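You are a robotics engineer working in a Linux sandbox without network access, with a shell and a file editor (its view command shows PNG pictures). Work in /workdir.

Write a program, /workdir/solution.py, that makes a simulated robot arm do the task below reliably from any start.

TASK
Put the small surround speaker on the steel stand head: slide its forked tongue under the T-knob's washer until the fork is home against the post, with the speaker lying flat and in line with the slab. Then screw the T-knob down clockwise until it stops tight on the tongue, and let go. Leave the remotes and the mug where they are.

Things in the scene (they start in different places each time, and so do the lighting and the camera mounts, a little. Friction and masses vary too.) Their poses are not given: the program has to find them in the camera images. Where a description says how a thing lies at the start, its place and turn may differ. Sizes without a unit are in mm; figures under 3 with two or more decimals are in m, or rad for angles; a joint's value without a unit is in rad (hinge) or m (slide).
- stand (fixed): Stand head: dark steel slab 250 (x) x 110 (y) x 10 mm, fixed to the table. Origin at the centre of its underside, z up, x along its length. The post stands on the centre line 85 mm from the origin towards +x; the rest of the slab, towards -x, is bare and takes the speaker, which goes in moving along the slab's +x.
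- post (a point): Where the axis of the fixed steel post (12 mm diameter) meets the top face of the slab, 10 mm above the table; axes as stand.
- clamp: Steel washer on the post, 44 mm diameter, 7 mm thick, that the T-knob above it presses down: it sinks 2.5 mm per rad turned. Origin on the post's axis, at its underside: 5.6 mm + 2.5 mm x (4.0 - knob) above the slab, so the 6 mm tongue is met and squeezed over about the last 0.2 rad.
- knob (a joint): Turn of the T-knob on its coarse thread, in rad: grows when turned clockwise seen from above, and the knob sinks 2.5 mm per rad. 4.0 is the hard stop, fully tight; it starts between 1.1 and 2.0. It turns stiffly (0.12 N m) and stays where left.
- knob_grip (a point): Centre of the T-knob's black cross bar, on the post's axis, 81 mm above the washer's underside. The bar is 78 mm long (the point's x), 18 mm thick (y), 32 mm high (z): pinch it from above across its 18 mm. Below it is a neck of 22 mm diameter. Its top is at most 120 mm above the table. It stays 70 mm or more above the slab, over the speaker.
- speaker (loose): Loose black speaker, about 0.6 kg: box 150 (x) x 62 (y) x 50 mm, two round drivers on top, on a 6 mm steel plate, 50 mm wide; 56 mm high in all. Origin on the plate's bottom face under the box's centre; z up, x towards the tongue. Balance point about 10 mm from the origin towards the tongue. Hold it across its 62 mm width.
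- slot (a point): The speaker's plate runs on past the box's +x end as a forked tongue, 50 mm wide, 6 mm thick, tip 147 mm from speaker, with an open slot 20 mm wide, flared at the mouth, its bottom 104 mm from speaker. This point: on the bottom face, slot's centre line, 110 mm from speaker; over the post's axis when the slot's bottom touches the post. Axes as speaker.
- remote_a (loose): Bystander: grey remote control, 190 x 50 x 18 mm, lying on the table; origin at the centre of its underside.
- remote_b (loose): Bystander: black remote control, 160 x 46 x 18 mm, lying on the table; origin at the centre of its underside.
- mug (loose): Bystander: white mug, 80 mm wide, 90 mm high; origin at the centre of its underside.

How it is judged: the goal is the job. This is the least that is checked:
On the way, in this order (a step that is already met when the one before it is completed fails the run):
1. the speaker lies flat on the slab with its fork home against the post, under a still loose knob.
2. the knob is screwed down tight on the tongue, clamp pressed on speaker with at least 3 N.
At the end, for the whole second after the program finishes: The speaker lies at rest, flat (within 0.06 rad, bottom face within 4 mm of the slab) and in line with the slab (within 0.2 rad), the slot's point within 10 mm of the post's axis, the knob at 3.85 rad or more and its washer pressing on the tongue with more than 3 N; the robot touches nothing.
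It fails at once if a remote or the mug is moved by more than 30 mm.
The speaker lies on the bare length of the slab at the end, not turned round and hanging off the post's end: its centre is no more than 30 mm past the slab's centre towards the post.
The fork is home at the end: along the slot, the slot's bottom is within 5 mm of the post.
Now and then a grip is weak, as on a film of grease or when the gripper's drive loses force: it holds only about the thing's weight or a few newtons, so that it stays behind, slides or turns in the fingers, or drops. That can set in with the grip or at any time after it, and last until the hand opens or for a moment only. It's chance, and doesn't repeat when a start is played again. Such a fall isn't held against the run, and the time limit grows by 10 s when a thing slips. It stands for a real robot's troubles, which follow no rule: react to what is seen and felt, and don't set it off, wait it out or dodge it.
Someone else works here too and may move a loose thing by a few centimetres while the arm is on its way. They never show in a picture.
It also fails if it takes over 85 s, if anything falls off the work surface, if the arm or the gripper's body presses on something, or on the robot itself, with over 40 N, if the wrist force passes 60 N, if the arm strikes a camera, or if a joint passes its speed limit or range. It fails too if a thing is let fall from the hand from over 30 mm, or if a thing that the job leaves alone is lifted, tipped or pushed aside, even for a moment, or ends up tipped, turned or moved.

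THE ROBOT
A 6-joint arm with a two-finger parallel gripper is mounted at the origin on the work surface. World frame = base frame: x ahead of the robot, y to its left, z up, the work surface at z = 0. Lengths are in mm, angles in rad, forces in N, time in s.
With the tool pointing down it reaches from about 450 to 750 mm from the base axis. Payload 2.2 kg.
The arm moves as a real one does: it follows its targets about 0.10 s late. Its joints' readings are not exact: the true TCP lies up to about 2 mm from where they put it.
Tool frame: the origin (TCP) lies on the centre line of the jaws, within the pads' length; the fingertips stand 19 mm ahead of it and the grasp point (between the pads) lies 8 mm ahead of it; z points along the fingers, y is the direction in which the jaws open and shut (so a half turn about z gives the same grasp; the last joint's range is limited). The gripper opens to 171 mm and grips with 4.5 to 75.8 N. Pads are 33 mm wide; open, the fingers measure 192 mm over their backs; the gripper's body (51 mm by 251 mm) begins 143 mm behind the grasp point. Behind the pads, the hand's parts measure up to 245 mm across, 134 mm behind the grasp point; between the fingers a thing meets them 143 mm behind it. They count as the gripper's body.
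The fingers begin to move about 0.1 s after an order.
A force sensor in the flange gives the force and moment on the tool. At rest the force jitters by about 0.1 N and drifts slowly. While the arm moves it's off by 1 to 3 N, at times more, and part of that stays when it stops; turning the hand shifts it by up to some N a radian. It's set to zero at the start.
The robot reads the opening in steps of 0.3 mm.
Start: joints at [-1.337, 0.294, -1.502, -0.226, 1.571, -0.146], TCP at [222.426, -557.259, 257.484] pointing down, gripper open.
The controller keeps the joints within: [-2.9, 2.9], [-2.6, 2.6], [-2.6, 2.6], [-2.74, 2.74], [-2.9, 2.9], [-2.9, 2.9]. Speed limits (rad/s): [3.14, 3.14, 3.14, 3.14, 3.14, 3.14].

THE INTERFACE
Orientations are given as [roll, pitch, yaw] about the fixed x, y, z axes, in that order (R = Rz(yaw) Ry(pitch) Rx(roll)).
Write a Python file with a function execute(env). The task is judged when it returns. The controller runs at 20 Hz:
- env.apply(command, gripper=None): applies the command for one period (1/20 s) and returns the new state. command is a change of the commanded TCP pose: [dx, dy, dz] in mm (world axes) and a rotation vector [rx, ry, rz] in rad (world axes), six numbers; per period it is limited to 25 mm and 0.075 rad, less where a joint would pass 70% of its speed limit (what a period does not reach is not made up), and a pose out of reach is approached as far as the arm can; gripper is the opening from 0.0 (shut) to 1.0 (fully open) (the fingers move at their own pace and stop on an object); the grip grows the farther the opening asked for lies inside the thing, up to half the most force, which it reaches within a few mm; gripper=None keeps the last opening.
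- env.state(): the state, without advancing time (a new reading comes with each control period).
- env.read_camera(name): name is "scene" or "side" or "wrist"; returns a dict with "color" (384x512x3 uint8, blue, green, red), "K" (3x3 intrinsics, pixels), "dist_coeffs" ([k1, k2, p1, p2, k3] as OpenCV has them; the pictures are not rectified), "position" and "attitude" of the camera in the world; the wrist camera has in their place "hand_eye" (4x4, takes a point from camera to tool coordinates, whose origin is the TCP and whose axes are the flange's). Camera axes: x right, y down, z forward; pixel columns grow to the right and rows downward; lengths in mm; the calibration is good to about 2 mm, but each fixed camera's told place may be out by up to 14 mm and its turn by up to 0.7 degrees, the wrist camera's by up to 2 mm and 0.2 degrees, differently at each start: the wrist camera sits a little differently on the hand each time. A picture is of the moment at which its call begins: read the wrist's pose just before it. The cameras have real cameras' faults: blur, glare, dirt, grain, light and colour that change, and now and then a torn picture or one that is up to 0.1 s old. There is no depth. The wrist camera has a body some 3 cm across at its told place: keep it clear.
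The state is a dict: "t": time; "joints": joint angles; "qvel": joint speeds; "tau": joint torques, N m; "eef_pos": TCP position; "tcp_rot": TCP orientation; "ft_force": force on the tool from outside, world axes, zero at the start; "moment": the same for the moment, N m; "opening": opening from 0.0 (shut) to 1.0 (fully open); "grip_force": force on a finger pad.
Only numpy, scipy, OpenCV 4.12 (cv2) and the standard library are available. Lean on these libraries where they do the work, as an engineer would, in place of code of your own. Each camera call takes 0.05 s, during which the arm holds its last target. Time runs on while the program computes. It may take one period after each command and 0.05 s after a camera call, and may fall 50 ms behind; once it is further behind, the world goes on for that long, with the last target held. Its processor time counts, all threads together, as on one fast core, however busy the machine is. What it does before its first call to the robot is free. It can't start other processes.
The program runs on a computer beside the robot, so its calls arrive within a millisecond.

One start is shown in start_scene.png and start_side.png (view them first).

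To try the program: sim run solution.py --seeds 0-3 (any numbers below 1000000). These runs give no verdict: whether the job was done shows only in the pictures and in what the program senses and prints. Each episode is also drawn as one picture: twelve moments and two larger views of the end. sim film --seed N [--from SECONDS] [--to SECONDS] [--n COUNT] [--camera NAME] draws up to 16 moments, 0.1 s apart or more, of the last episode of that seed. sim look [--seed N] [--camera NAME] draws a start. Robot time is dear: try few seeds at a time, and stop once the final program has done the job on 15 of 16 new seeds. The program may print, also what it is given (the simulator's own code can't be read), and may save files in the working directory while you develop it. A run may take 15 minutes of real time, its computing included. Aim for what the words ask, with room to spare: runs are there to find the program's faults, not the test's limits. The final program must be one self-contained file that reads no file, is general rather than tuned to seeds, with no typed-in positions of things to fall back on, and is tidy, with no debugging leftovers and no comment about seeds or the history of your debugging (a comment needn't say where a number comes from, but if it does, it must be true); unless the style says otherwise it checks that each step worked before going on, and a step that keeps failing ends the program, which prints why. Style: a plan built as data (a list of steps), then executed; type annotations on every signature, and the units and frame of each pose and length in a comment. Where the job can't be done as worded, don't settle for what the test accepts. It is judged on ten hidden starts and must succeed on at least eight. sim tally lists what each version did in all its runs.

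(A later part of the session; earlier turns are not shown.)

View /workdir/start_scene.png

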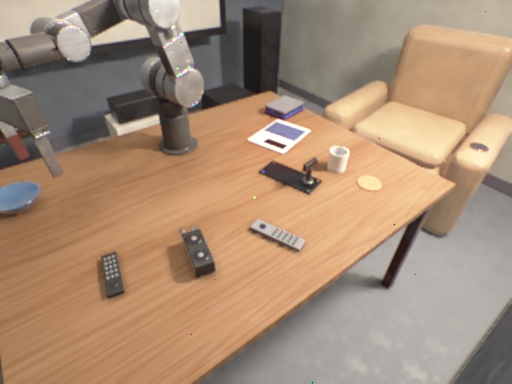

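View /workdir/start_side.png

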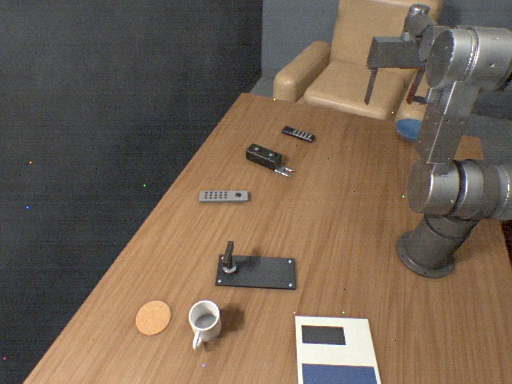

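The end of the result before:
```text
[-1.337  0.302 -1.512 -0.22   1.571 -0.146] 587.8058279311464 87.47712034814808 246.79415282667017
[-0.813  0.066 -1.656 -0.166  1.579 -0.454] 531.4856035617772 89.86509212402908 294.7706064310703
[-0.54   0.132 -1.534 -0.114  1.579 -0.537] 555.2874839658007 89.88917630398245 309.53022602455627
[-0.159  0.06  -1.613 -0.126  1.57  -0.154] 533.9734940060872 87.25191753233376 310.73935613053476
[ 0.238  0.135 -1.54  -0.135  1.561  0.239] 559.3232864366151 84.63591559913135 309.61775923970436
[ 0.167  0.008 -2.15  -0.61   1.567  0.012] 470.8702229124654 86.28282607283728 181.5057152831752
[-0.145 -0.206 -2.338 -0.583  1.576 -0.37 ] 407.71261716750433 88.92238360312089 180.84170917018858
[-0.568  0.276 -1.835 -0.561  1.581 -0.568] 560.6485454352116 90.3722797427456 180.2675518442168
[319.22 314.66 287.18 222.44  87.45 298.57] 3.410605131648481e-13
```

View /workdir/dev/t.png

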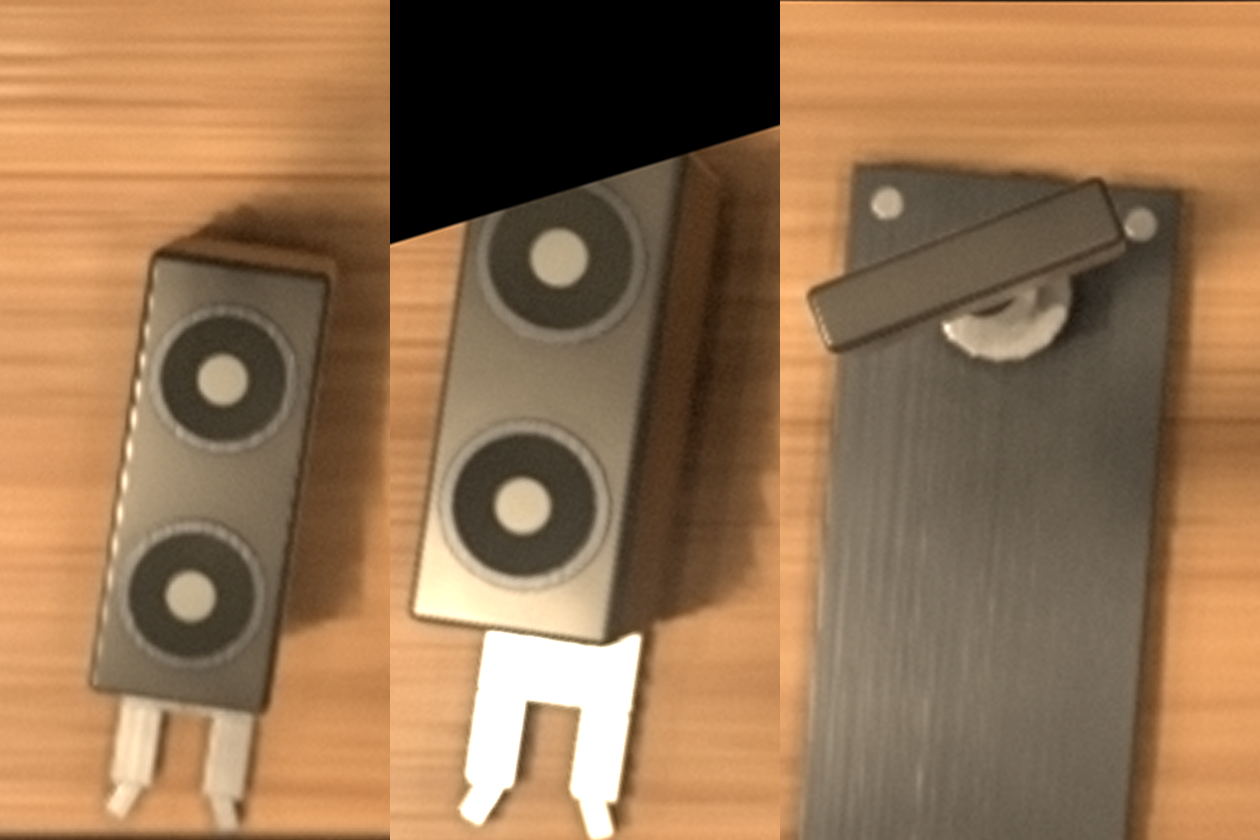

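```bash
cd /workdir; cat > solution.py <<'E'
"""Slide the speaker's fork under the stand's T-knob and screw the knob down.

Units: mm, rad, N, N m, s. The world frame is the robot's base frame (z up, table at z = 0).
A `Pose` is a 4x4 matrix taking points from a thing's own frame to the world, unless a comment
names another frame. A `Hand` is [x, y, z, yaw, tilt]: the TCP in the world, the heading of the
tool's x axis (not wrapped, so that it fixes the last joint's angle) and the lean of the
downward-pointing hand towards that heading.

Everything is found with the wrist camera: template matching on top-down views gives a rough
pose, and fitting the thing's edges to the picture gives the fine one.
"""
from __future__ import annotations

from dataclasses import dataclass, field
from itertools import product
from typing import Any, Callable

import cv2
import numpy as np
from scipy.ndimage import maximum_filter
from scipy.optimize import least_squares
from scipy.spatial.transform import Rotation

Array = np.ndarray
Pose = np.ndarray
Hand = np.ndarray

# Robot (mm; tool frame where a direction is meant).
PERIOD = 0.05                 # s
FULL_OPENING = 171.0
FINGERTIP = 19.0              # ahead of the TCP
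SHOULDER_HEIGHT, FOREARM, WRIST_OFFSET, WRIST_TO_TCP = 319.2, 222.4, 87.5, 298.6
ELBOW_SPAN = (182.0, 590.0)   # usable distances from joint 2 to joint 4
LAST_JOINT = 2.82             # rad, usable range to either side
TRAVEL_Z = 165.0              # world; TCP height at which the fingertips clear everything
SURVEY = [(560.0, y, 310.0) for y in (-230.0, 0.0, 230.0)]  # world; TCP stops that cover the reach
AREA = (230.0, -620.0, 860.0, 620.0)                        # world; x, y from and x, y to

# Stand (mm, stand frame).
SLAB_HALF, SLAB_TOP, POST_X = (125.0, 55.0), 10.0, 85.0
WASHER_RADIUS = 22.0
BAR_HALF = (39.0, 9.0, 16.0)
KNOB_PITCH = 2.5              # mm per rad
KNOB_STOP = 4.0               # rad

# Speaker (mm, speaker frame).
BOX_HALF, BOX_TOP = (75.0, 31.0), 56.0
DRIVER_X, DOME_RADIUS, CONE_RADIUS = 36.0, 8.3, 21.0
BALANCE_X, SLOT_X, TIP_X = 10.0, 110.0, 147.0

# How the job is done (mm).
HOME_X = POST_X - SLOT_X                             # stand frame; speaker's origin when home
STAGING_X = POST_X - WASHER_RADIUS - TIP_X - 12.0    # stand frame; the same, before sliding in
GRIP_Z = 25.0 + FINGERTIP     # speaker frame; TCP height that keeps the fingertips over a remote
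SPEAKER_OPENING, KNOB_OPENING = 86.0, 46.0
LOW_CARRY, HIGH_CARRY = 26.0, 135.0                  # world; height of the carried speaker's plate
TIGHT_TORQUE = 0.9            # N m


class StepFailed(Exception):
    """A step did not have the effect it should have; the message says why."""


# ---------------------------------------------------------------------------- geometry

def wrap(angle: float, period: float = 2 * np.pi) -> float:
    return (angle + period / 2) % period - period / 2


def make_pose(position: Any, rotation: Rotation) -> Pose:
    pose = np.eye(4)
    pose[:3, :3], pose[:3, 3] = rotation.as_matrix(), position
    return pose


def level_pose(x: float = 0.0, y: float = 0.0, z: float = 0.0, yaw: float = 0.0) -> Pose:
    return make_pose((x, y, z), Rotation.from_rotvec((0.0, 0.0, yaw)))


def transform(pose: Pose, points: Any) -> Array:
    return np.asarray(points) @ pose[:3, :3].T + pose[:3, 3]


def heading(pose: Pose) -> float:
    return float(np.arctan2(pose[1, 0], pose[0, 0]))


def slope(pose: Pose) -> float:
    """Angle (rad) between a pose's z axis and the vertical."""
    return float(np.arccos(np.clip(pose[2, 2], -1.0, 1.0)))


def box(x: tuple[float, float], y: tuple[float, float], z: tuple[float, float]) -> Array:
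    return np.array(list(product(x, y, z)))


def speaker_gap(a: Pose, b: Pose) -> float:
    """Largest distance (mm) between the drivers of two speaker poses given in one frame."""
    drivers = [(-DRIVER_X, 0.0, BOX_TOP), (DRIVER_X, 0.0, BOX_TOP)]
    return float(np.linalg.norm(transform(a, drivers) - transform(b, drivers), axis=1).max())


def hand_rotation(hand: Hand) -> Rotation:
    return Rotation.from_euler("xyz", (np.pi, hand[4], hand[3]))


def hand_over(pose: Pose, x: float, z: float, turn: float = 0.0, tilt: float = 0.0) -> Hand:
    """The hand above a thing's x axis (x in its frame, z in the world), last joint within pi."""
    hand = np.array([*transform(pose, (x, 0.0, 0.0))[:2], z, heading(pose) + turn, tilt])
    last_joint = arm_posture(hand)[1]
    hand[3] += last_joint - wrap(last_joint)
    return hand


def arm_posture(hands: Array) -> tuple[Array, Array]:
    """Distance from joint 2 to joint 4 (mm) and last joint's angle (rad) for hands (..., 5)."""
    x, y, z, yaw, tilt = np.moveaxis(hands, -1, 0)
    x = x + WRIST_TO_TCP * np.sin(tilt) * np.cos(yaw)
    y = y + WRIST_TO_TCP * np.sin(tilt) * np.sin(yaw)
    radius = np.sqrt(np.maximum(x * x + y * y - WRIST_OFFSET ** 2, 1.0))
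    first_joint = np.arctan2(y, x) - np.arctan2(WRIST_OFFSET, radius)
    lean = tilt * np.cos(yaw - first_joint)
    rise = z + WRIST_TO_TCP * np.cos(tilt) + FOREARM * np.sin(lean) - SHOULDER_HEIGHT
    return np.hypot(radius - FOREARM * np.cos(lean), rise), first_joint - yaw


def reachable(hands: Array) -> Array:
    span, last_joint = arm_posture(hands)
    return (span > ELBOW_SPAN[0]) & (span < ELBOW_SPAN[1]) & (np.abs(last_joint) < LAST_JOINT)


# ---------------------------------------------------------------------------- vision
# An edge model has one row per edge point, in the thing's frame: x, y, z (mm), the outward
# normal's x and y, and +1 or -1 if the inside is the brighter or darker side (0: either).

def circle_edge(x: float, y: float, z: float, radius: float, count: int, inside: int) -> Array:
    angles = np.linspace(0.0, 2 * np.pi, count, endpoint=False)
    return np.array([(x + radius * c, y + radius * s, z, c, s, inside)
                     for c, s in zip(np.cos(angles), np.sin(angles))])


def line_edge(start: tuple[float, float], end: tuple[float, float], z: float, count: int) -> Array:
    dx, dy = np.subtract(end, start) / np.hypot(*np.subtract(end, start))
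    return np.array([(x, y, z, dy, -dx, 0) for x, y in np.linspace(start, end, count + 2)[1:-1]])


def rectangle_edge(half_x: float, half_y: float, z: float, spacing: float) -> Array:
    corners = [(half_x, -half_y), (half_x, half_y), (-half_x, half_y), (-half_x, -half_y)]
    return np.vstack([line_edge(a, b, z, int(np.hypot(*np.subtract(a, b)) / spacing))
                      for a, b in zip(corners, corners[1:] + corners[:1])])


DRIVER_EDGES = np.vstack([circle_edge(x, 0.0, BOX_TOP, radius, count, inside)
                          for x in (-DRIVER_X, DRIVER_X)
                          for radius, count, inside in ((DOME_RADIUS, 20, 1), (CONE_RADIUS, 28, -1))])
TONGUE_EDGES = np.vstack([line_edge((95.0, y), (133.0, y), 6.0, 8) for y in (-25.0, 25.0)]
                         + [line_edge((104.0, y), (133.0, y), 6.0, 7) for y in (-10.0, 10.0)]
                         + [line_edge((104.0, -10.0), (104.0, 10.0), 6.0, 4)])
SPEAKER_EDGES = np.vstack([DRIVER_EDGES, TONGUE_EDGES, rectangle_edge(*BOX_HALF, BOX_TOP, 12.0)])
STAND_EDGES = np.vstack([rectangle_edge(*SLAB_HALF, SLAB_TOP, 7.0)]
                        + [circle_edge(x, y, SLAB_TOP + 1.0, 5.0, 10, 0)
                           for x, y in product((-113.0, 113.0), (-43.0, 43.0))])
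BAR_EDGES = rectangle_edge(BAR_HALF[0] - 0.5, BAR_HALF[1] - 0.5, BAR_HALF[2], 2.5)

# How far a fit may stray from its guess: x, y, z (mm) and turns about x, y, z (rad), own frame.
LEVEL = np.array([30.0, 30.0, 0.01, 1e-4, 1e-4, 0.3])
FREE = np.array([30.0, 30.0, 10.0, 0.03, 0.05, 0.3])


class View:
    """An undistorted wrist picture with the place it was taken from."""

    def __init__(self, shot: dict[str, Any], state: dict[str, Any]) -> None:
        self.matrix = np.asarray(shot["K"], float)
        self.tool: Pose = make_pose(state["eef_pos"], Rotation.from_euler("xyz", state["tcp_rot"]))
        self.from_world: Pose = np.linalg.inv(self.tool @ shot["hand_eye"])  # world to camera
        color = cv2.undistort(shot["color"], self.matrix, np.asarray(shot["dist_coeffs"]))
        logs = np.log(cv2.GaussianBlur(color.astype(np.float32), (0, 0), 0.7) + 20.0)
        self.light = cv2.transform(logs, np.full((1, 3), 1 / 3))
        self.warmth = logs[..., 2] - logs[..., 0]  # high on wood, lit or shaded; low on the things
        self.clear = np.zeros(self.light.shape, np.uint8)  # 1 where the hand isn't in the way
        self.clear[3:-3, 3:-3] = 1
        gap = state["opening"] * FULL_OPENING / 2
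        self.paint(self.clear, self.tool, box((-25.0, 22.0), (-125.0, 125.0), (-135.0, -135.0)), 0)
        for side in (-1.0, 1.0):
            finger = box((-18.5, 18.5), (side * (gap - 2), side * (gap + 13)), (-135.0, FINGERTIP + 2))
            self.paint(self.clear, self.tool, finger, 0)

    def project(self, pose: Pose, points: Array) -> Array:
        """Pixels of points given in the frame of `pose`."""
        rays = transform(self.from_world @ pose, points) @ self.matrix.T
        return rays[..., :2] / np.maximum(rays[..., 2:], 1.0)

    def paint(self, image: Array, pose: Pose, corners: Array, value: float) -> None:
        """Fill the outline of a convex solid whose corners are given in the frame of `pose`."""
        cv2.fillConvexPoly(image, cv2.convexHull(self.project(pose, corners).astype(np.int32)), value)

    def top_down(self, image: Array, z: float, cell: float, area: tuple[float, ...] = AREA) -> Array:
        """The image laid on the plane at height z; columns run along world x, rows along y."""
        grid = np.array([[cell, 0, area[0]], [0, cell, area[1]], [0, 0, z], [0, 0, 1]])
        size = (int((area[2] - area[0]) / cell), int((area[3] - area[1]) / cell))
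        return cv2.warpPerspective(image, self.matrix @ self.from_world[:3] @ grid, size,
                                   flags=cv2.INTER_LINEAR | cv2.WARP_INVERSE_MAP)

    def not_wood(self) -> Array:
        """0 on the table, rising to 1 on things of another colour."""
        wood = np.median(self.warmth[self.clear > 0])
        return np.clip((0.85 - cv2.GaussianBlur(self.warmth, (0, 0), 1.0) / wood) / 0.3, 0.0, 1.0)

    def edge_profiles(self, pose: Pose, edges: Array, reach: int) -> tuple[Array, Array, Array]:
        """Pixels and normals of edge points, and the edge strength at -reach..reach px across them.

        The strength is NaN for points that are out of sight.
        """
        pixels = self.project(pose, edges[:, :3])
        along = self.project(pose, edges[:, :3] + edges[:, [4, 3, 3]] * (-1.0, 1.0, 0.0)) - pixels
        normals = along[:, ::-1] * (-1.0, 1.0) / np.linalg.norm(along, axis=1, keepdims=True)
        offsets = np.arange(-reach - 1, reach + 2)
        where = (pixels[:, None] + offsets[:, None] * normals[:, None]).astype(np.float32)
        light, warmth, clear = (cv2.remap(image, where, None, cv2.INTER_LINEAR)
                                for image in (self.light, self.warmth, self.clear))
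        fall, change = light[:, :-2] - light[:, 2:], warmth[:, :-2] - warmth[:, 2:]
        strength = np.where(edges[:, 5:] == 0, np.hypot(fall, change), fall * edges[:, 5:])
        return pixels, normals, np.where(clear.all(axis=1, keepdims=True), strength, np.nan)


def fit_edges(view: View, edges: Array, guess: Pose, freedom: Array,
              reaches: tuple[int, ...] = (7, 4, 3)) -> tuple[Pose, float]:
    """Refine a pose; also returns the share of the model's points that then lie on an edge."""

    def moved(change: Array) -> Pose:
        change = change * freedom
        return guess @ make_pose(change[:3], Rotation.from_rotvec(change[3:]))

    def misfit(change: Array, points: Array, found: Array, normals: Array, weights: Array) -> Array:
        across = np.sum((view.project(moved(change), points) - found) * normals, axis=1)
        return np.r_[across * weights, change]

    change, errors = np.zeros(6), np.zeros(0)
    for reach in reaches:
        pixels, normals, strength = view.edge_profiles(moved(change), edges, reach)
        strength = np.nan_to_num(strength)
        nearness = np.exp(-0.5 * (np.arange(1 - reach, reach) / reach) ** 2)
        peak = np.argmax(strength[:, 1:-1] * nearness, axis=1) + 1
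        before, top, after = (strength[np.arange(len(edges)), peak + i] for i in (-1, 0, 1))
        used = (top > 0.05) & (top >= before) & (top >= after)
        if used.sum() < 20:
            return guess, 0.0
        shift = peak - reach + 0.5 * (after - before) / np.maximum(2 * top - before - after, 1e-6)
        data = (edges[used, :3], (pixels + shift[:, None] * normals)[used], normals[used])
        weights = np.minimum(top[used] / 0.15, 1.0)
        change = least_squares(misfit, change, loss="cauchy", f_scale=0.12 * reach, max_nfev=8,
                               xtol=1e-3, ftol=1e-3, args=(*data, weights)).x
        errors = misfit(change, *data, np.ones(used.sum()))[:-6]
    return moved(change), float(np.sum(np.abs(errors) < 1.0) / len(edges))


def edge_support(view: View, pose: Pose, edges: Array) -> float:
    """Mean edge strength (capped, 0..1) along a model's points; those out of sight count as 0."""
    strength = np.nan_to_num(view.edge_profiles(pose, edges, 1)[2])
    return float(np.clip(strength.max(axis=1) / 0.3, 0.0, 1.0).mean())


def peaks(score: Array, spacing: int, count: int) -> list[tuple[int, int]]:
    """Rows and columns of the highest positive local maxima."""
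    rows, columns = np.nonzero((score == maximum_filter(score, spacing)) & (score > 0))
    order = np.argsort(-score[rows, columns])[:count]
    return list(zip(rows[order], columns[order]))


def find_speaker(view: View, area: tuple[float, ...] = AREA) -> tuple[Pose, float]:
    """Search a world area for the pair of drivers; the tongue tells which way the speaker points."""
    cell = 1.5  # mm
    radius = np.hypot(*np.mgrid[-11:12, -11:12]) * cell
    dome = np.clip((DOME_RADIUS - radius) / 2 + 0.5, 0.0, 1.0).astype(np.float32)
    picture = cv2.copyMakeBorder(view.top_down(view.light, BOX_TOP, cell, area), *[11] * 4, cv2.BORDER_REPLICATE)
    score = cv2.matchTemplate(picture, dome, cv2.TM_CCOEFF_NORMED) * view.top_down(view.clear, BOX_TOP, cell, area)
    spots = [(np.array([area[0] + c * cell, area[1] + r * cell]), score[r, c]) for r, c in peaks(score, 15, 16)]
    pairs = [(min(sa, sb), a, b) for i, (a, sa) in enumerate(spots) for b, sb in spots[:i]
             if abs(np.linalg.norm(a - b) - 2 * DRIVER_X) < 8.0 and min(sa, sb) > 0.5]
    best = (np.eye(4), 0.0)
    for _, a, b in sorted(pairs, key=lambda pair: -pair[0])[:3]:
        guess = level_pose(*(a + b) / 2, yaw=np.arctan2(*(a - b)[::-1]))
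        pose, share = fit_edges(view, DRIVER_EDGES, guess, FREE * (1, 1, 1, 0.01, 1, 1), (5, 3))
        if share > max(best[1], 0.4):
            best = (pose, share)
    if best[1] == 0.0:
        return best
    pose = max((best[0], best[0] @ level_pose(yaw=np.pi)), key=lambda p: edge_support(view, p, TONGUE_EDGES))
    return fit_edges(view, SPEAKER_EDGES, pose, FREE, (4, 3))


def merge(views: list[View], images: list[Array], z: float, cell: float) -> Array:
    """Mean of the views' images on the plane at height z; 0 where no view sees it."""
    seen = sum(view.top_down(view.clear.astype(np.float32), z, cell) for view in views)
    total = sum(view.top_down(image * view.clear, z, cell) for view, image in zip(views, images))
    return total / np.maximum(seen, 0.5)


def find_stand(views: list[View]) -> tuple[Pose, float]:
    """Search for a slab-sized patch that isn't wood; the post's end is the one with more detail."""
    cell = 4.0  # mm
    things = merge(views, [view.not_wood() for view in views], SLAB_TOP, cell)
    ys, xs = np.mgrid[-40:41, -40:41] * cell
    yaws = np.linspace(-np.pi / 2, np.pi / 2, 48, endpoint=False)
    scores = []
    for yaw in yaws:
        outside = np.maximum(np.abs(xs * np.cos(yaw) + ys * np.sin(yaw)) - SLAB_HALF[0],
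                             np.abs(ys * np.cos(yaw) - xs * np.sin(yaw)) - SLAB_HALF[1])
        slab, rim = outside < 0, (outside > 0) & (outside < 16)
        scores.append(cv2.filter2D(things, -1, slab / slab.sum() - rim / rim.sum(), borderType=cv2.BORDER_CONSTANT))
    fits = []
    for row, column in peaks(np.max(scores, axis=0), 25, 2):
        yaw = yaws[np.argmax([score[row, column] for score in scores])]
        guess = level_pose(AREA[0] + column * cell, AREA[1] + row * cell, yaw=yaw)
        view = min(views, key=lambda v: np.linalg.norm(v.tool[:2, 3] - guess[:2, 3]))
        fits.append(fit_edges(view, STAND_EDGES, guess, LEVEL))
    pose, share = max(fits, key=lambda fit: fit[1], default=(np.eye(4), 0.0))
    washer = circle_edge(POST_X, 0.0, SLAB_TOP + 18.0, WASHER_RADIUS, 40, 0)
    return max((pose, pose @ level_pose(yaw=np.pi)),
               key=lambda p: sum(edge_support(view, p, washer) for view in views)), share


def bar_pose(stand: Pose, knob: float) -> Pose:
    """The centre of the knob's bar; at knob = 0 the bar would lie along the slab."""
    return stand @ level_pose(POST_X, 0.0, SLAB_TOP + 5.6 + 81.0 + KNOB_PITCH * (KNOB_STOP - knob), -knob)


def find_knob(view: View, stand: Pose) -> tuple[float, float]:
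    """The knob's turn (rad) and the support for it; its whole travel is less than half a turn."""
    turns = np.arange(KNOB_STOP + 0.12 - np.pi, KNOB_STOP + 0.12, 0.03)
    shifts = [level_pose(x, y) for x, y in ((0, 0), (1.5, 0), (-1.5, 0), (0, 1.5), (0, -1.5))]
    knob = max(turns, key=lambda turn: edge_support(view, bar_pose(stand, turn), BAR_EDGES))
    fits = [fit_edges(view, BAR_EDGES, bar_pose(stand, knob) @ shift, LEVEL * (0.1, 0.1, 200, 1, 1, 1), (4, 3))
            for shift in shifts[:1]]
    pose, share = max(fits, key=lambda fit: fit[1])
    return knob + wrap(heading(stand) - heading(pose) - knob, np.pi), share


# ---------------------------------------------------------------------------- route planning

MAP_CELL = 4.0  # mm
SPEAKER_HULL = np.vstack([box((-85.0, 85.0), (-41.0, 41.0), (0.0, BOX_TOP + 5)),
                          box((0.0, TIP_X + 10), (-35.0, 35.0), (0.0, 6.0))])
# Outline of the speaker and the fingers on it (mm, speaker frame).
CARRIED = np.vstack([rectangle_edge(*BOX_HALF, 0.0, 20.0)[:, :3], box((-75.0, 75.0), (-31.0, 31.0), (0.0,)),
                     box((100.0, 125.0, TIP_X), (-25.0, 0.0, 25.0), (0.0,)), box((-7.0, 27.0), (-43.0, 43.0), (0.0,))])


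def clearance_map(views: list[View], stand: Pose, speaker: Pose) -> Array:
    """Distance (mm) from each table cell to the nearest bystander or to the washer."""
    images = [view.not_wood() for view in views]
    for view, image in zip(views, images):
        view.paint(image, speaker, SPEAKER_HULL, 0.0)
        view.paint(image, stand, box((-135.0, 135.0), (-65.0, 65.0), (0.0, SLAB_TOP)), 0.0)
        view.paint(image, stand, box((POST_X - 45, POST_X + 45), (-45.0, 45.0), (0.0, 125.0)), 0.0)
    taken = (merge(views, images, 9.0, MAP_CELL) > 0.6).astype(np.uint8)
    taken = cv2.morphologyEx(taken, cv2.MORPH_OPEN, np.ones((3, 3), np.uint8))
    post = (transform(stand, (POST_X, 0.0, 0.0))[:2] - AREA[:2]) / MAP_CELL
    cv2.circle(taken, tuple(int(round(v)) for v in post), int(WASHER_RADIUS / MAP_CELL), 1, -1)
    return cv2.distanceTransform(1 - taken, cv2.DIST_L2, 5) * MAP_CELL


def plan_route(start: Hand, goal: Hand, outline: Array, clearance: Array) -> tuple[list[Hand], float]:
    """A level route by one via point, and its least clearance (mm).

    `outline` is what the hand carries: x, y from the TCP (mm), x along the hand's heading.
    """
    middle = (start + goal) / 2
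    routes = []
    for dx, dy, (arrive, leave) in product(np.arange(-120.0, 121.0, 30.0), np.arange(-120.0, 121.0, 40.0),
                                           ((0.5, 0.5), (0, 0), (1, 1), (0, 1), (0, 0.5), (0.5, 1))):
        vias = [np.array([middle[0] + dx, middle[1] + dy, *(start + share * (goal - start))[2:]])
                for share in (arrive, leave)]
        routes.append([start, *vias, goal])
    keys = np.array(routes)
    hands = np.concatenate([np.linspace(keys[:, i], keys[:, i + 1], 14, axis=1) for i in range(3)], axis=1)
    points = (hands[..., :1] + 1j * hands[..., 1:2]
              + np.exp(1j * hands[..., 3:4]) * (outline[:, 0] + 1j * outline[:, 1]))
    rows = np.clip(np.round((points.imag - AREA[1]) / MAP_CELL).astype(int), 0, clearance.shape[0] - 1)
    columns = np.clip(np.round((points.real - AREA[0]) / MAP_CELL).astype(int), 0, clearance.shape[1] - 1)
    room = clearance[rows, columns].min(axis=2)
    travel = np.abs(np.diff(points, axis=1)).max(axis=2)
    crowding = np.maximum(1.0 - room[:, 1:] / 45.0, 0.0) ** 2
    cost = (travel * (1.0 + 20.0 * crowding)).sum(axis=1) + 1e3 * (room < 6.0).sum(axis=1)
    best = int(np.argmin(cost + 1e5 * (~reachable(hands)).sum(axis=1)))
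    return routes[best][1:], float(room[best].min())


# ---------------------------------------------------------------------------- robot

class Robot:
    """Moves the hand through `Hand` targets and reads its sensors."""

    def __init__(self, env: Any) -> None:
        self.env = env
        self.state: dict[str, Any] = env.state()
        self.target: Hand = np.array([*self.state["eef_pos"], self.state["tcp_rot"][2], 0.0])

    @property
    def force(self) -> Array:
        """Force on the tool (N, world axes), including the sensor's wandering offset."""
        return np.asarray(self.state["ft_force"])

    @property
    def opening(self) -> float:
        """Gap between the pads (mm)."""
        return self.state["opening"] * FULL_OPENING

    def step(self, hand: Hand, opening: float | None = None) -> None:
        """Command a target (and a gap between the pads, mm) for one period."""
        turn = (hand_rotation(hand) * hand_rotation(self.target).inv()).as_rotvec()
        self.state = self.env.apply(np.r_[hand[:3] - self.target[:3], turn],
                                    None if opening is None else opening / FULL_OPENING)
        self.target = np.array(hand, float)

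    def wait(self, seconds: float) -> Array:
        """Hold still; returns the mean force (N) over the last periods."""
        forces = []
        for _ in range(round(seconds / PERIOD)):
            self.step(self.target)
            forces.append(self.force)
        return np.mean(forces[-3:], axis=0)

    def move(self, goal: Hand, speed: float = 330.0, turn_speed: float = 1.3, opening: float | None = None,
             watch: Callable[[], None] | None = None) -> None:
        """Go straight to a goal (peak speeds in mm/s and rad/s); `watch` is called every period."""
        start, change = self.target, goal - self.target
        distance, turn = np.linalg.norm(change[:3]), np.linalg.norm(change[3:])
        seconds = max(1.5 * distance / speed, 1.5 * turn / turn_speed, np.sqrt(distance / 250.0), np.sqrt(turn))
        for u in np.linspace(0.0, 1.0, int(seconds / PERIOD) + 2)[1:]:
            self.step(start + change * u * u * (3 - 2 * u), opening)
            if watch:
                watch()

    def settle(self, tolerance: float = 1.0) -> None:
        """Come to rest, and take out the sag between target and reading (tolerance in mm)."""
        self.wait(0.3)
        for _ in range(3):
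            shift = self.target[:3] - self.state["eef_pos"]
            turn = (hand_rotation(self.target) * Rotation.from_euler("xyz", self.state["tcp_rot"]).inv()).as_rotvec()
            if max(np.linalg.norm(shift), 200.0 * np.linalg.norm(turn)) < tolerance:
                break
            for _ in range(3):
                self.state = self.env.apply(np.r_[shift, turn] * 0.28)
            self.wait(0.2)

    def travel(self, goal: Hand, opening: float | None = None) -> None:
        """Take the empty hand to a goal at TRAVEL_Z or above, rising clear of things first."""
        if self.target[2] < TRAVEL_Z - 1.0:
            self.move(np.r_[self.target[:2], TRAVEL_Z, self.target[3:]])
        self.move(goal, opening=opening)
        self.settle(4.0)

    def set_fingers(self, opening: float) -> None:
        """Ask for a gap (mm) and wait until the fingers stand still."""
        gaps = []
        while len(gaps) < 6 or (abs(gaps[-1] - gaps[-3]) > 0.35 and len(gaps) < 50):
            self.step(self.target, opening)
            gaps.append(self.opening)

    def look(self) -> View:
        state = self.env.state()
        view = View(self.env.read_camera("wrist"), state)
        self.state = self.env.state()
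        return view


def give_way(force: Array, slack: float) -> Array:
    """The shift (mm per period) that relieves the part of a force (N) beyond `slack`."""
    return np.clip(0.02 * (force - np.clip(force, -slack, slack)), -0.5, 0.5)


# ---------------------------------------------------------------------------- the job

@dataclass
class Job:
    """The robot and what it knows."""
    robot: Robot
    stand: Pose = field(default_factory=lambda: np.eye(4))
    speaker: Pose = field(default_factory=lambda: np.eye(4))  # where it was last seen
    held: Pose | None = None         # the speaker in the tool frame, while it is gripped
    backwards: bool = False          # gripped with the tool's x axis away from the tongue
    knob: float = 0.0                # rad
    clearance: Array | None = None   # see clearance_map


def observe(robot: Robot, measure: Callable[[View], tuple[Any, float]], gap: Callable[[Any, Any], float],
            tolerance: float, what: str) -> Any:
    """Measure until two pictures agree, as a single one may be torn or stale."""
    results = []
    for _ in range(5):
        result, share = measure(robot.look())
        print("   obs", what, round(share, 2), np.round(result if np.isscalar(result) else np.r_[result[:3, 3], Rotation.from_matrix(result[:3, :3]).as_euler("xyz")], 3))  # DEBUG
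        if share > 0.35:
            if any(gap(result, other) < tolerance for other in results):
                return result
            results.append(result)
    raise StepFailed(f"cannot make out the {what}")


def observe_speaker(job: Job) -> Pose:
    """Find the speaker near its last place and update that."""
    x, y = job.speaker[:2, 3]
    area = (x - 170.0, y - 170.0, x + 170.0, y + 170.0)
    job.speaker = observe(job.robot, lambda view: find_speaker(view, area), speaker_gap, 2.0, "speaker")
    return job.speaker


def track_speaker(job: Job) -> Pose:
    """Refine the speaker's pose from close by, where its tongue may be out of sight."""

    def measure(view: View) -> tuple[Pose, float]:
        pose, share = fit_edges(view, SPEAKER_EDGES, job.speaker, FREE)
        if share > 0.45:
            return pose, share
        x, y = job.speaker[:2, 3]
        pose, share = find_speaker(view, (x - 140.0, y - 140.0, x + 140.0, y + 140.0))
        if abs(wrap(heading(pose) - heading(job.speaker))) > np.pi / 2:
            return fit_edges(view, SPEAKER_EDGES, pose @ level_pose(yaw=np.pi), FREE)
        return pose, share

    job.speaker = observe(job.robot, measure, speaker_gap, 2.0, "speaker")
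    return job.speaker


def observe_knob(job: Job) -> float:
    job.knob = observe(job.robot, lambda view: find_knob(view, job.stand), lambda a, b: abs(a - b), 0.04, "knob")
    return job.knob


def go_over_stand(job: Job) -> None:
    """Put the camera over the slab, so that its top face makes its outline."""
    job.robot.travel(hand_over(job.stand, -15.0, TRAVEL_Z), FULL_OPENING)


def survey(job: Job) -> None:
    """Look over the table for the stand, the speaker and what else is in the way."""
    views = []
    for stop in SURVEY:
        job.robot.travel(np.array([*stop, 0.0, 0.0]), FULL_OPENING)
        views.append(job.robot.look())
    job.stand, stand_share = find_stand(views)
    job.speaker, speaker_share = max((find_speaker(view) for view in views), key=lambda fit: fit[1])
    print("   survey", stand_share, job.stand[:3, 3], heading(job.stand), speaker_share, job.speaker[:3, 3], heading(job.speaker))  # DEBUG
    if min(stand_share, speaker_share) < 0.3:
        raise StepFailed("cannot find the " + ("stand" if stand_share < speaker_share else "speaker"))
    job.clearance = clearance_map(views, job.stand, job.speaker)


def measure_stand(job: Job) -> None:
    go_over_stand(job)
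    job.stand = observe(job.robot, lambda view: fit_edges(view, STAND_EDGES, job.stand, LEVEL),
                        speaker_gap, 1.0, "stand")
    observe_knob(job)


def grip_tilt(job: Job) -> float:
    """The least lean of the hand (rad) with which the arm reaches the slab's near end."""
    for tilt in np.arange(0.0, 0.3, 0.03):
        if arm_posture(hand_over(job.stand, STAGING_X + BALANCE_X, SLAB_TOP + GRIP_Z, 0.0, tilt))[0] > ELBOW_SPAN[0] + 12:
            break
    return float(tilt)


def grip_hand(job: Job) -> Hand:
    """The hand at the speaker's balance point; with its camera over the tongue if the wrist allows."""
    z, tilt = transform(job.speaker, (BALANCE_X, 0.0, GRIP_Z))[2], grip_tilt(job)
    hand = hand_over(job.speaker, BALANCE_X, z, 0.0, tilt)
    job.backwards = abs(arm_posture(hand)[1]) > LAST_JOINT - 0.03
    return hand_over(job.speaker, BALANCE_X, z, np.pi, -tilt) if job.backwards else hand


def lower(robot: Robot, z: float, speed: float, limit: float) -> bool:
    """Go down to TCP height z (speed in mm/s); stops and returns True if pushed up by `limit` N."""
    free = robot.wait(0.15)[2]
    rate = 0.0
    while robot.target[2] > z:
        left = robot.target[2] - z
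        rate = min(rate + 10.0, speed, 10.0 + 4.0 * left)
        robot.step(robot.target - (0.0, 0.0, min(rate * PERIOD, left + 1e-6), 0.0, 0.0))
        if robot.force[2] - free > limit:
            robot.step(robot.target + (0.0, 0.0, rate * 2 * PERIOD, 0.0, 0.0))
            return True
    return False


def grasp_speaker(job: Job) -> None:
    """Close in on the speaker, looking again at each height in case it has been moved."""
    robot = job.robot
    hand = grip_hand(job)
    robot.travel(hand_over(job.speaker, -10.0, TRAVEL_Z + 15.0, np.pi * job.backwards), FULL_OPENING)
    observe_speaker(job)
    for height in (TRAVEL_Z - GRIP_Z, 48.0, 48.0, 48.0):  # mm above the grip
        hand = grip_hand(job)
        if not reachable(hand):
            raise StepFailed("the speaker is out of reach")
        if abs(hand[3] - robot.target[3]) > 0.5:
            robot.travel(np.r_[hand[:2], TRAVEL_Z, hand[3:]])
        robot.move(hand + (0.0, 0.0, height, 0.0, 0.0), opening=SPEAKER_OPENING)
        if height < 100.0:
            robot.settle()
            expected = job.speaker
            if speaker_gap(track_speaker(job), expected) < 5.0:
                break
    hand = grip_hand(job)
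    robot.move(np.r_[hand[:2], robot.target[2], hand[3:]])
    if lower(robot, hand[2], 70.0, 10.0):
        raise StepFailed("the fingers met something on the way down")
    robot.settle()
    expected = job.speaker
    if speaker_gap(track_speaker(job), expected) > 6.0:
        raise StepFailed("the speaker has moved")
    robot.set_fingers(2 * BOX_HALF[1] - 20.0)
    print("   grip", robot.opening, robot.state["grip_force"], robot.force)  # DEBUG
    if abs(robot.opening - 2 * BOX_HALF[1]) > 4.0 or robot.state["grip_force"] < 15.0:
        raise StepFailed("the fingers have no firm hold on the speaker")
    job.held = np.linalg.inv(robot.look().tool) @ track_speaker(job)


def check_hold(job: Job) -> None:
    """Fail if the speaker has shifted in the fingers; a second picture must confirm it."""
    for _ in range(2):
        view = job.robot.look()
        expected = view.tool @ job.held
        pose, share = fit_edges(view, SPEAKER_EDGES, expected, FREE, (6, 3))
        print("   hold", round(job.robot.state["t"], 2), round(share, 2), round(speaker_gap(pose, expected), 2), job.robot.force.round(1))  # DEBUG
        job.speaker = pose if share > 0.35 else expected
        if share > 0.35 and speaker_gap(pose, expected) < 3.0:
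            return
    raise StepFailed("the speaker slipped in the fingers")


def hold_watch(job: Job) -> Callable[[], None]:
    """A check for every period of a move with the speaker in the hand."""
    robot = job.robot
    free, last_look = robot.force, robot.state["t"]

    def watch() -> None:
        nonlocal last_look
        if robot.state["grip_force"] < 10.0:
            raise StepFailed("the grip on the speaker went weak")
        if np.linalg.norm(robot.force - free) > 25.0:
            raise StepFailed("the speaker ran into something")
        if robot.state["t"] - last_look > 0.5:
            check_hold(job)
            last_look = robot.state["t"]

    return watch


def hand_for(job: Job, speaker: Pose) -> Hand:
    """The hand, leaning as it does now, that puts the held speaker at a level pose."""
    now = job.robot.target
    held = make_pose((0.0, 0.0, 0.0), hand_rotation(now * (0, 0, 0, 0, 1))) @ job.held
    flat = level_pose(*held[:3, 3], heading(held))
    hand = speaker @ np.linalg.inv(flat)
    return hand_over(hand, 0.0, hand[2, 3], 0.0, now[4])


def lies_on_slab(job: Job) -> bool:
    """Whether the speaker rests on the slab, pointing roughly at the post."""
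    pose = np.linalg.inv(job.stand) @ job.speaker
    balance = transform(pose, (BALANCE_X, 0.0, 0.0))
    return bool(-120.0 < balance[0] < 20.0 and abs(balance[1]) < 35.0 and abs(heading(pose)) < 0.6
                and abs(balance[2] - SLAB_TOP) < 5.0)


def carry_speaker(job: Job) -> None:
    """Bring the speaker over the slab's bare end, low and round the bystanders if there is room."""
    robot = job.robot
    watch = hold_watch(job)
    staging = job.stand @ level_pose(STAGING_X, 0.0, SLAB_TOP + 5.0)
    goal = hand_for(job, staging)
    if job.backwards:  # as nearly in line as the last joint allows
        last_joint = arm_posture(goal)[1]
        goal[3] += last_joint - np.clip(last_joint, 0.05 - LAST_JOINT, LAST_JOINT - 0.05)
    if lies_on_slab(job) and not job.backwards:
        robot.move(robot.target + (0.0, 0.0, 2.0, 0.0, 0.0))
        overlap = max((np.linalg.inv(job.stand) @ job.speaker)[0, 3] - STAGING_X, 0.0)
        robot.move(robot.target - np.r_[overlap * job.speaker[:2, 0], 0.0, 0.0, 0.0], 90.0, watch=watch)
    else:
        plate_to_tcp = goal[2] - staging[2, 3]
        start = np.r_[robot.target[:2], LOW_CARRY + plate_to_tcp, robot.target[3:]]
        to_hand = level_pose(yaw=-start[3]) @ level_pose(*-start[:3]) @ job.speaker
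        route, room = plan_route(start, np.r_[goal[:2], start[2], goal[3:]], transform(to_hand, CARRIED), job.clearance)
        print("   route", np.round([start, *route], 2), room)  # DEBUG
        rise = np.array([0.0, 0.0, HIGH_CARRY - LOW_CARRY if room < 4.0 else 0.0, 0.0, 0.0])
        for hand in (start, *route):
            robot.move(hand + rise, 220.0, 1.2, watch=watch)
    robot.move(goal, 120.0, watch=watch)
    robot.settle()
    check_hold(job)


def set_down(job: Job) -> None:
    """Lower the speaker until the slab takes part of its weight."""
    if not lower(job.robot, job.robot.target[2] - 12.0, 12.0, 4.0):
        raise StepFailed("the speaker did not meet the slab")
    print("   down", job.robot.wait(0.15), job.robot.state["eef_pos"], job.robot.target)  # DEBUG
    check_hold(job)


def let_go(job: Job) -> None:
    """Put down what is held, open the fingers and rise."""
    robot = job.robot
    if job.held is not None and robot.target[2] > GRIP_Z + SLAB_TOP + 3.0:
        lower(robot, GRIP_Z - 2.0, 40.0, 5.0)
    job.held = None
    robot.set_fingers(max(robot.opening + 24.0, KNOB_OPENING) if robot.state["grip_force"] > 0.5 else robot.opening)
    robot.move(np.r_[robot.target[:2], max(robot.target[2], TRAVEL_Z), robot.target[3:]])


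def square_grip(job: Job) -> None:
    """Grip afresh on the slab if the speaker was picked up backwards or aslant."""
    if job.backwards or slope(job.speaker) > 0.035:
        let_go(job)
        grasp_speaker(job)
        carry_speaker(job)
        set_down(job)


def slide_home(job: Job) -> None:
    """Push the fork along the slab until the post stops it, giving way sideways and upwards."""
    robot = job.robot
    axes = job.stand[:3, :3]
    home = hand_for(job, job.stand @ level_pose(HOME_X, 0.0, SLAB_TOP))
    free = robot.wait(0.15)
    watch = hold_watch(job)
    rate = 0.0  # mm/s
    while True:
        left = (home[:3] - robot.target[:3]) @ axes[:, 0]
        force = (robot.force - free) @ axes
        print("   slide", round(left, 1), ((robot.state["eef_pos"] - home[:3]) @ axes).round(1), force.round(1))  # DEBUG
        if force[0] < -14.0 or left < -8.0:
            break
        rate = min(rate + 8.0, 45.0, max(2.0 * left, 12.0))
        shift = np.r_[rate * PERIOD, give_way(force[1:], 3.0)]
        robot.step(robot.target + np.r_[axes @ shift, 0.0, 0.0])
        if left > 8.0:
            watch()
    robot.move(robot.target - np.r_[axes[:, 0] * (1.0 + rate * 2 * PERIOD), 0.0, 0.0])
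    if left > 5.0:
        raise StepFailed(f"the fork stuck {left:.0f} mm short of the post")


def check_seated(job: Job) -> None:
    """Let go and see from above that the speaker lies flat and in line, with its fork home."""
    let_go(job)
    go_over_stand(job)
    pose = np.linalg.inv(job.stand) @ track_speaker(job)
    short, aside, above = transform(pose, (SLOT_X, 0.0, 0.0)) * (-1, 1, 1) - (-POST_X, 0.0, SLAB_TOP)
    print("   seated", short, aside, above, heading(pose), slope(pose))  # DEBUG
    if short > 3.0 or abs(aside) > 7.0 or abs(above) > 6.0 or abs(heading(pose)) > 0.1 or slope(pose) > 0.05:
        raise StepFailed(f"the speaker is not seated: {short:.1f} mm short, {aside:.1f} mm aside, "
                         f"{heading(pose):.2f} rad out of line")


def turn_knob(job: Job) -> bool:
    """Pinch the bar and turn it clockwise; True once it stops tight, False if the wrist runs out."""
    robot = job.robot
    bar = bar_pose(job.stand, job.knob)
    grips = [hand_over(bar, 0.0, bar[2, 3] + 8.0, turn) for turn in (0.0, np.pi)]
    hand = min((grip for grip in grips if reachable(grip)), key=lambda grip: arm_posture(grip)[1])
    robot.move(np.r_[hand[:2], TRAVEL_Z, hand[3:]], opening=KNOB_OPENING)
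    robot.set_fingers(KNOB_OPENING)
    robot.settle()
    if lower(robot, hand[2], 70.0, 10.0):
        raise StepFailed("the fingers met something on the way down to the knob")
    free, free_torque = robot.wait(0.2), robot.state["moment"][2]
    robot.set_fingers(0.0)
    if abs(robot.opening - 2 * BAR_HALF[1]) > 4.0:
        raise StepFailed("the fingers did not close on the knob's bar")
    rate = 0.0  # rad/s
    while arm_posture(robot.target)[1] < LAST_JOINT:
        knob = job.knob + hand[3] - robot.target[3]
        torque = robot.state["moment"][2] - free_torque
        print("   turn", round(knob, 3), round(job.knob + wrap(hand[3] - robot.state["tcp_rot"][2] - 2) + 2, 3), round(torque, 3), (robot.force - free).round(1), round(robot.opening, 1), round(robot.state["grip_force"], 1))  # DEBUG
        if robot.opening > 2 * BAR_HALF[1] + 5.0 or knob > KNOB_STOP + 0.35:
            raise StepFailed("the knob slipped in the fingers")
        if torque > TIGHT_TORQUE:
            robot.move(robot.target + (0.0, 0.0, 0.0, 0.04, 0.0))
            return True
        rate = min(rate + 0.15, 1.1, max(2.5 * (KNOB_STOP - 0.1 - knob), 0.2))
        turn = rate * PERIOD
        robot.step(robot.target + np.r_[give_way(robot.force - free, 4.0) - (0.0, 0.0, KNOB_PITCH * turn), -turn, 0.0])
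    return False


def tighten_knob(job: Job) -> None:
    """Screw the knob down, with a second grip if need be, and see that it stands at its stop."""
    for _ in range(2):
        go_over_stand(job)
        observe_knob(job)
        tight = turn_knob(job)
        let_go(job)
        if tight:
            break
    go_over_stand(job)
    if observe_knob(job) < KNOB_STOP - 0.1:
        raise StepFailed(f"the knob stands at only {job.knob:.2f} rad")


@dataclass(frozen=True)
class Step:
    name: str
    run: Callable[[Job], None]   # raises StepFailed unless it worked
    resume_at: str               # the step to go on from after a failure
    tries: int


PLAN = [
    Step("survey", survey, "survey", 2),
    Step("measure stand", measure_stand, "survey", 2),
    Step("grasp speaker", grasp_speaker, "grasp speaker", 4),
    Step("carry speaker", carry_speaker, "grasp speaker", 4),
    Step("set down", set_down, "grasp speaker", 3),
    Step("square grip", square_grip, "grasp speaker", 3),
    Step("slide home", slide_home, "grasp speaker", 3),
    Step("check seated", check_seated, "grasp speaker", 3),
    Step("tighten knob", tighten_knob, "tighten knob", 4),
    Step("check still seated", check_seated, "check still seated", 2),
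]


def execute(env: Any) -> None:
    job = Job(Robot(env))
    names = [step.name for step in PLAN]
    failures = dict.fromkeys(names, 0)
    index = 0
    while index < len(PLAN):
        step = PLAN[index]
        print(round(job.robot.state["t"], 2), step.name)  # DEBUG
        try:
            step.run(job)
            index += 1
        except StepFailed as reason:
            print(f"{job.robot.state['t']:.1f} s, {step.name}: {reason}")
            let_go(job)
            failures[step.name] += 1
            if failures[step.name] == step.tries:
                print(f"Giving up: '{step.name}' failed {step.tries} times.")
                return
            index = names.index(step.resume_at)
    print(f"Done: the speaker is seated and the knob is tight at {job.knob:.2f} rad.")
E
cat > dev/off1.py <<'E'
import sys; sys.path.insert(0,'/workdir')
import pickle,glob,time,numpy as np,cv2
from solution import *
cv2.setNumThreads(1)
np.set_printoptions(precision=3,suppress=True,linewidth=200)
def pp(p): return np.r_[p[:3,3],Rotation.from_matrix(p[:3,:3]).as_euler('xyz')]
log,shots=pickle.load(open(glob.glob('data/p1_*')[0],'rb'))
W=[(s,c) for n,s,c in shots if n=='wrist']
t=time.time();V=[View(c,s) for s,c in W];print('view',(time.time()-t)/6)
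t=time.time();st,q=find_stand(V[:3]);print(pp(st),q,time.time()-t)
for v in V:
    t=time.time();sp,q=find_speaker(v);print('sp',pp(sp),q,time.time()-t)
sp=find_speaker(V[2])[0]
t=time.time();st2,q=fit_edges(V[5],STAND_EDGES,st,LEVEL);print(pp(st2),q,time.time()-t)
for i in (0,1,5):
    t=time.time();print(find_knob(V[i],st2),time.time()-t)
kn=find_knob(V[5],st2)[0]
ims=[]
for v,(s,c) in zip(V,W):
    im=cv2.undistort(c['color'],c['K'],c['dist_coeffs']);im[v.clear==0,0]+=80
    for p,e in((st2,STAND_EDGES),(sp,SPEAKER_EDGES),(bar_pose(st2,kn),BAR_EDGES)):
        for u in v.project(p,e[:,:3]): cv2.circle(im,tuple(np.round(u).astype(int)),0,(0,255,0))
    ims.append(im)
cl=clearance_map(V[:3],st2,sp)
ims[1]=cv2.resize(cv2.cvtColor(np.clip(cl.T[::-1,::-1]*3,0,255).astype('u1'),cv2.COLOR_GRAY2BGR),(512,384))
cv2.imwrite('dev/t.png',np.vstack([np.hstack(ims[:3]),np.hstack(ims[3:])]))
E
python3 dev/off1.py
```

View /workdir/dev/t.png

```text
view 0.005031863848368327
[ 536.565 -203.224   -0.      -0.       0.      -0.089] 0.6214285714285714 0.13689804077148438
sp [0. 0. 0. 0. 0. 0.] 0.0 0.02053356170654297
sp [0. 0. 0. 0. 0. 0.] 0.0 0.011042356491088867
sp [476.324 246.405  -4.838   0.     -0.01    2.995] 0.7865853658536586 0.029506206512451172
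sp [474.876 246.585  -1.388   0.     -0.043   2.999] 0.774390243902439 0.02509140968322754
sp [408.886 242.369  -4.278  -0.003   0.004   0.29 ] 0.3780487804878049 0.02775430679321289
sp [0. 0. 0. 0. 0. 0.] 0.0 0.01002955436706543
[ 536.726 -202.677   -0.      -0.       0.      -0.086] 0.5285714285714286 0.0052416324615478516
(np.float64(1.1452163436776512), 0.5138888888888888) 0.013601541519165039
(np.float64(1.111848666229418), 0.75) 0.013538360595703125
(np.float64(1.1096664222505779), 0.6805555555555556) 0.012395858764648438
```

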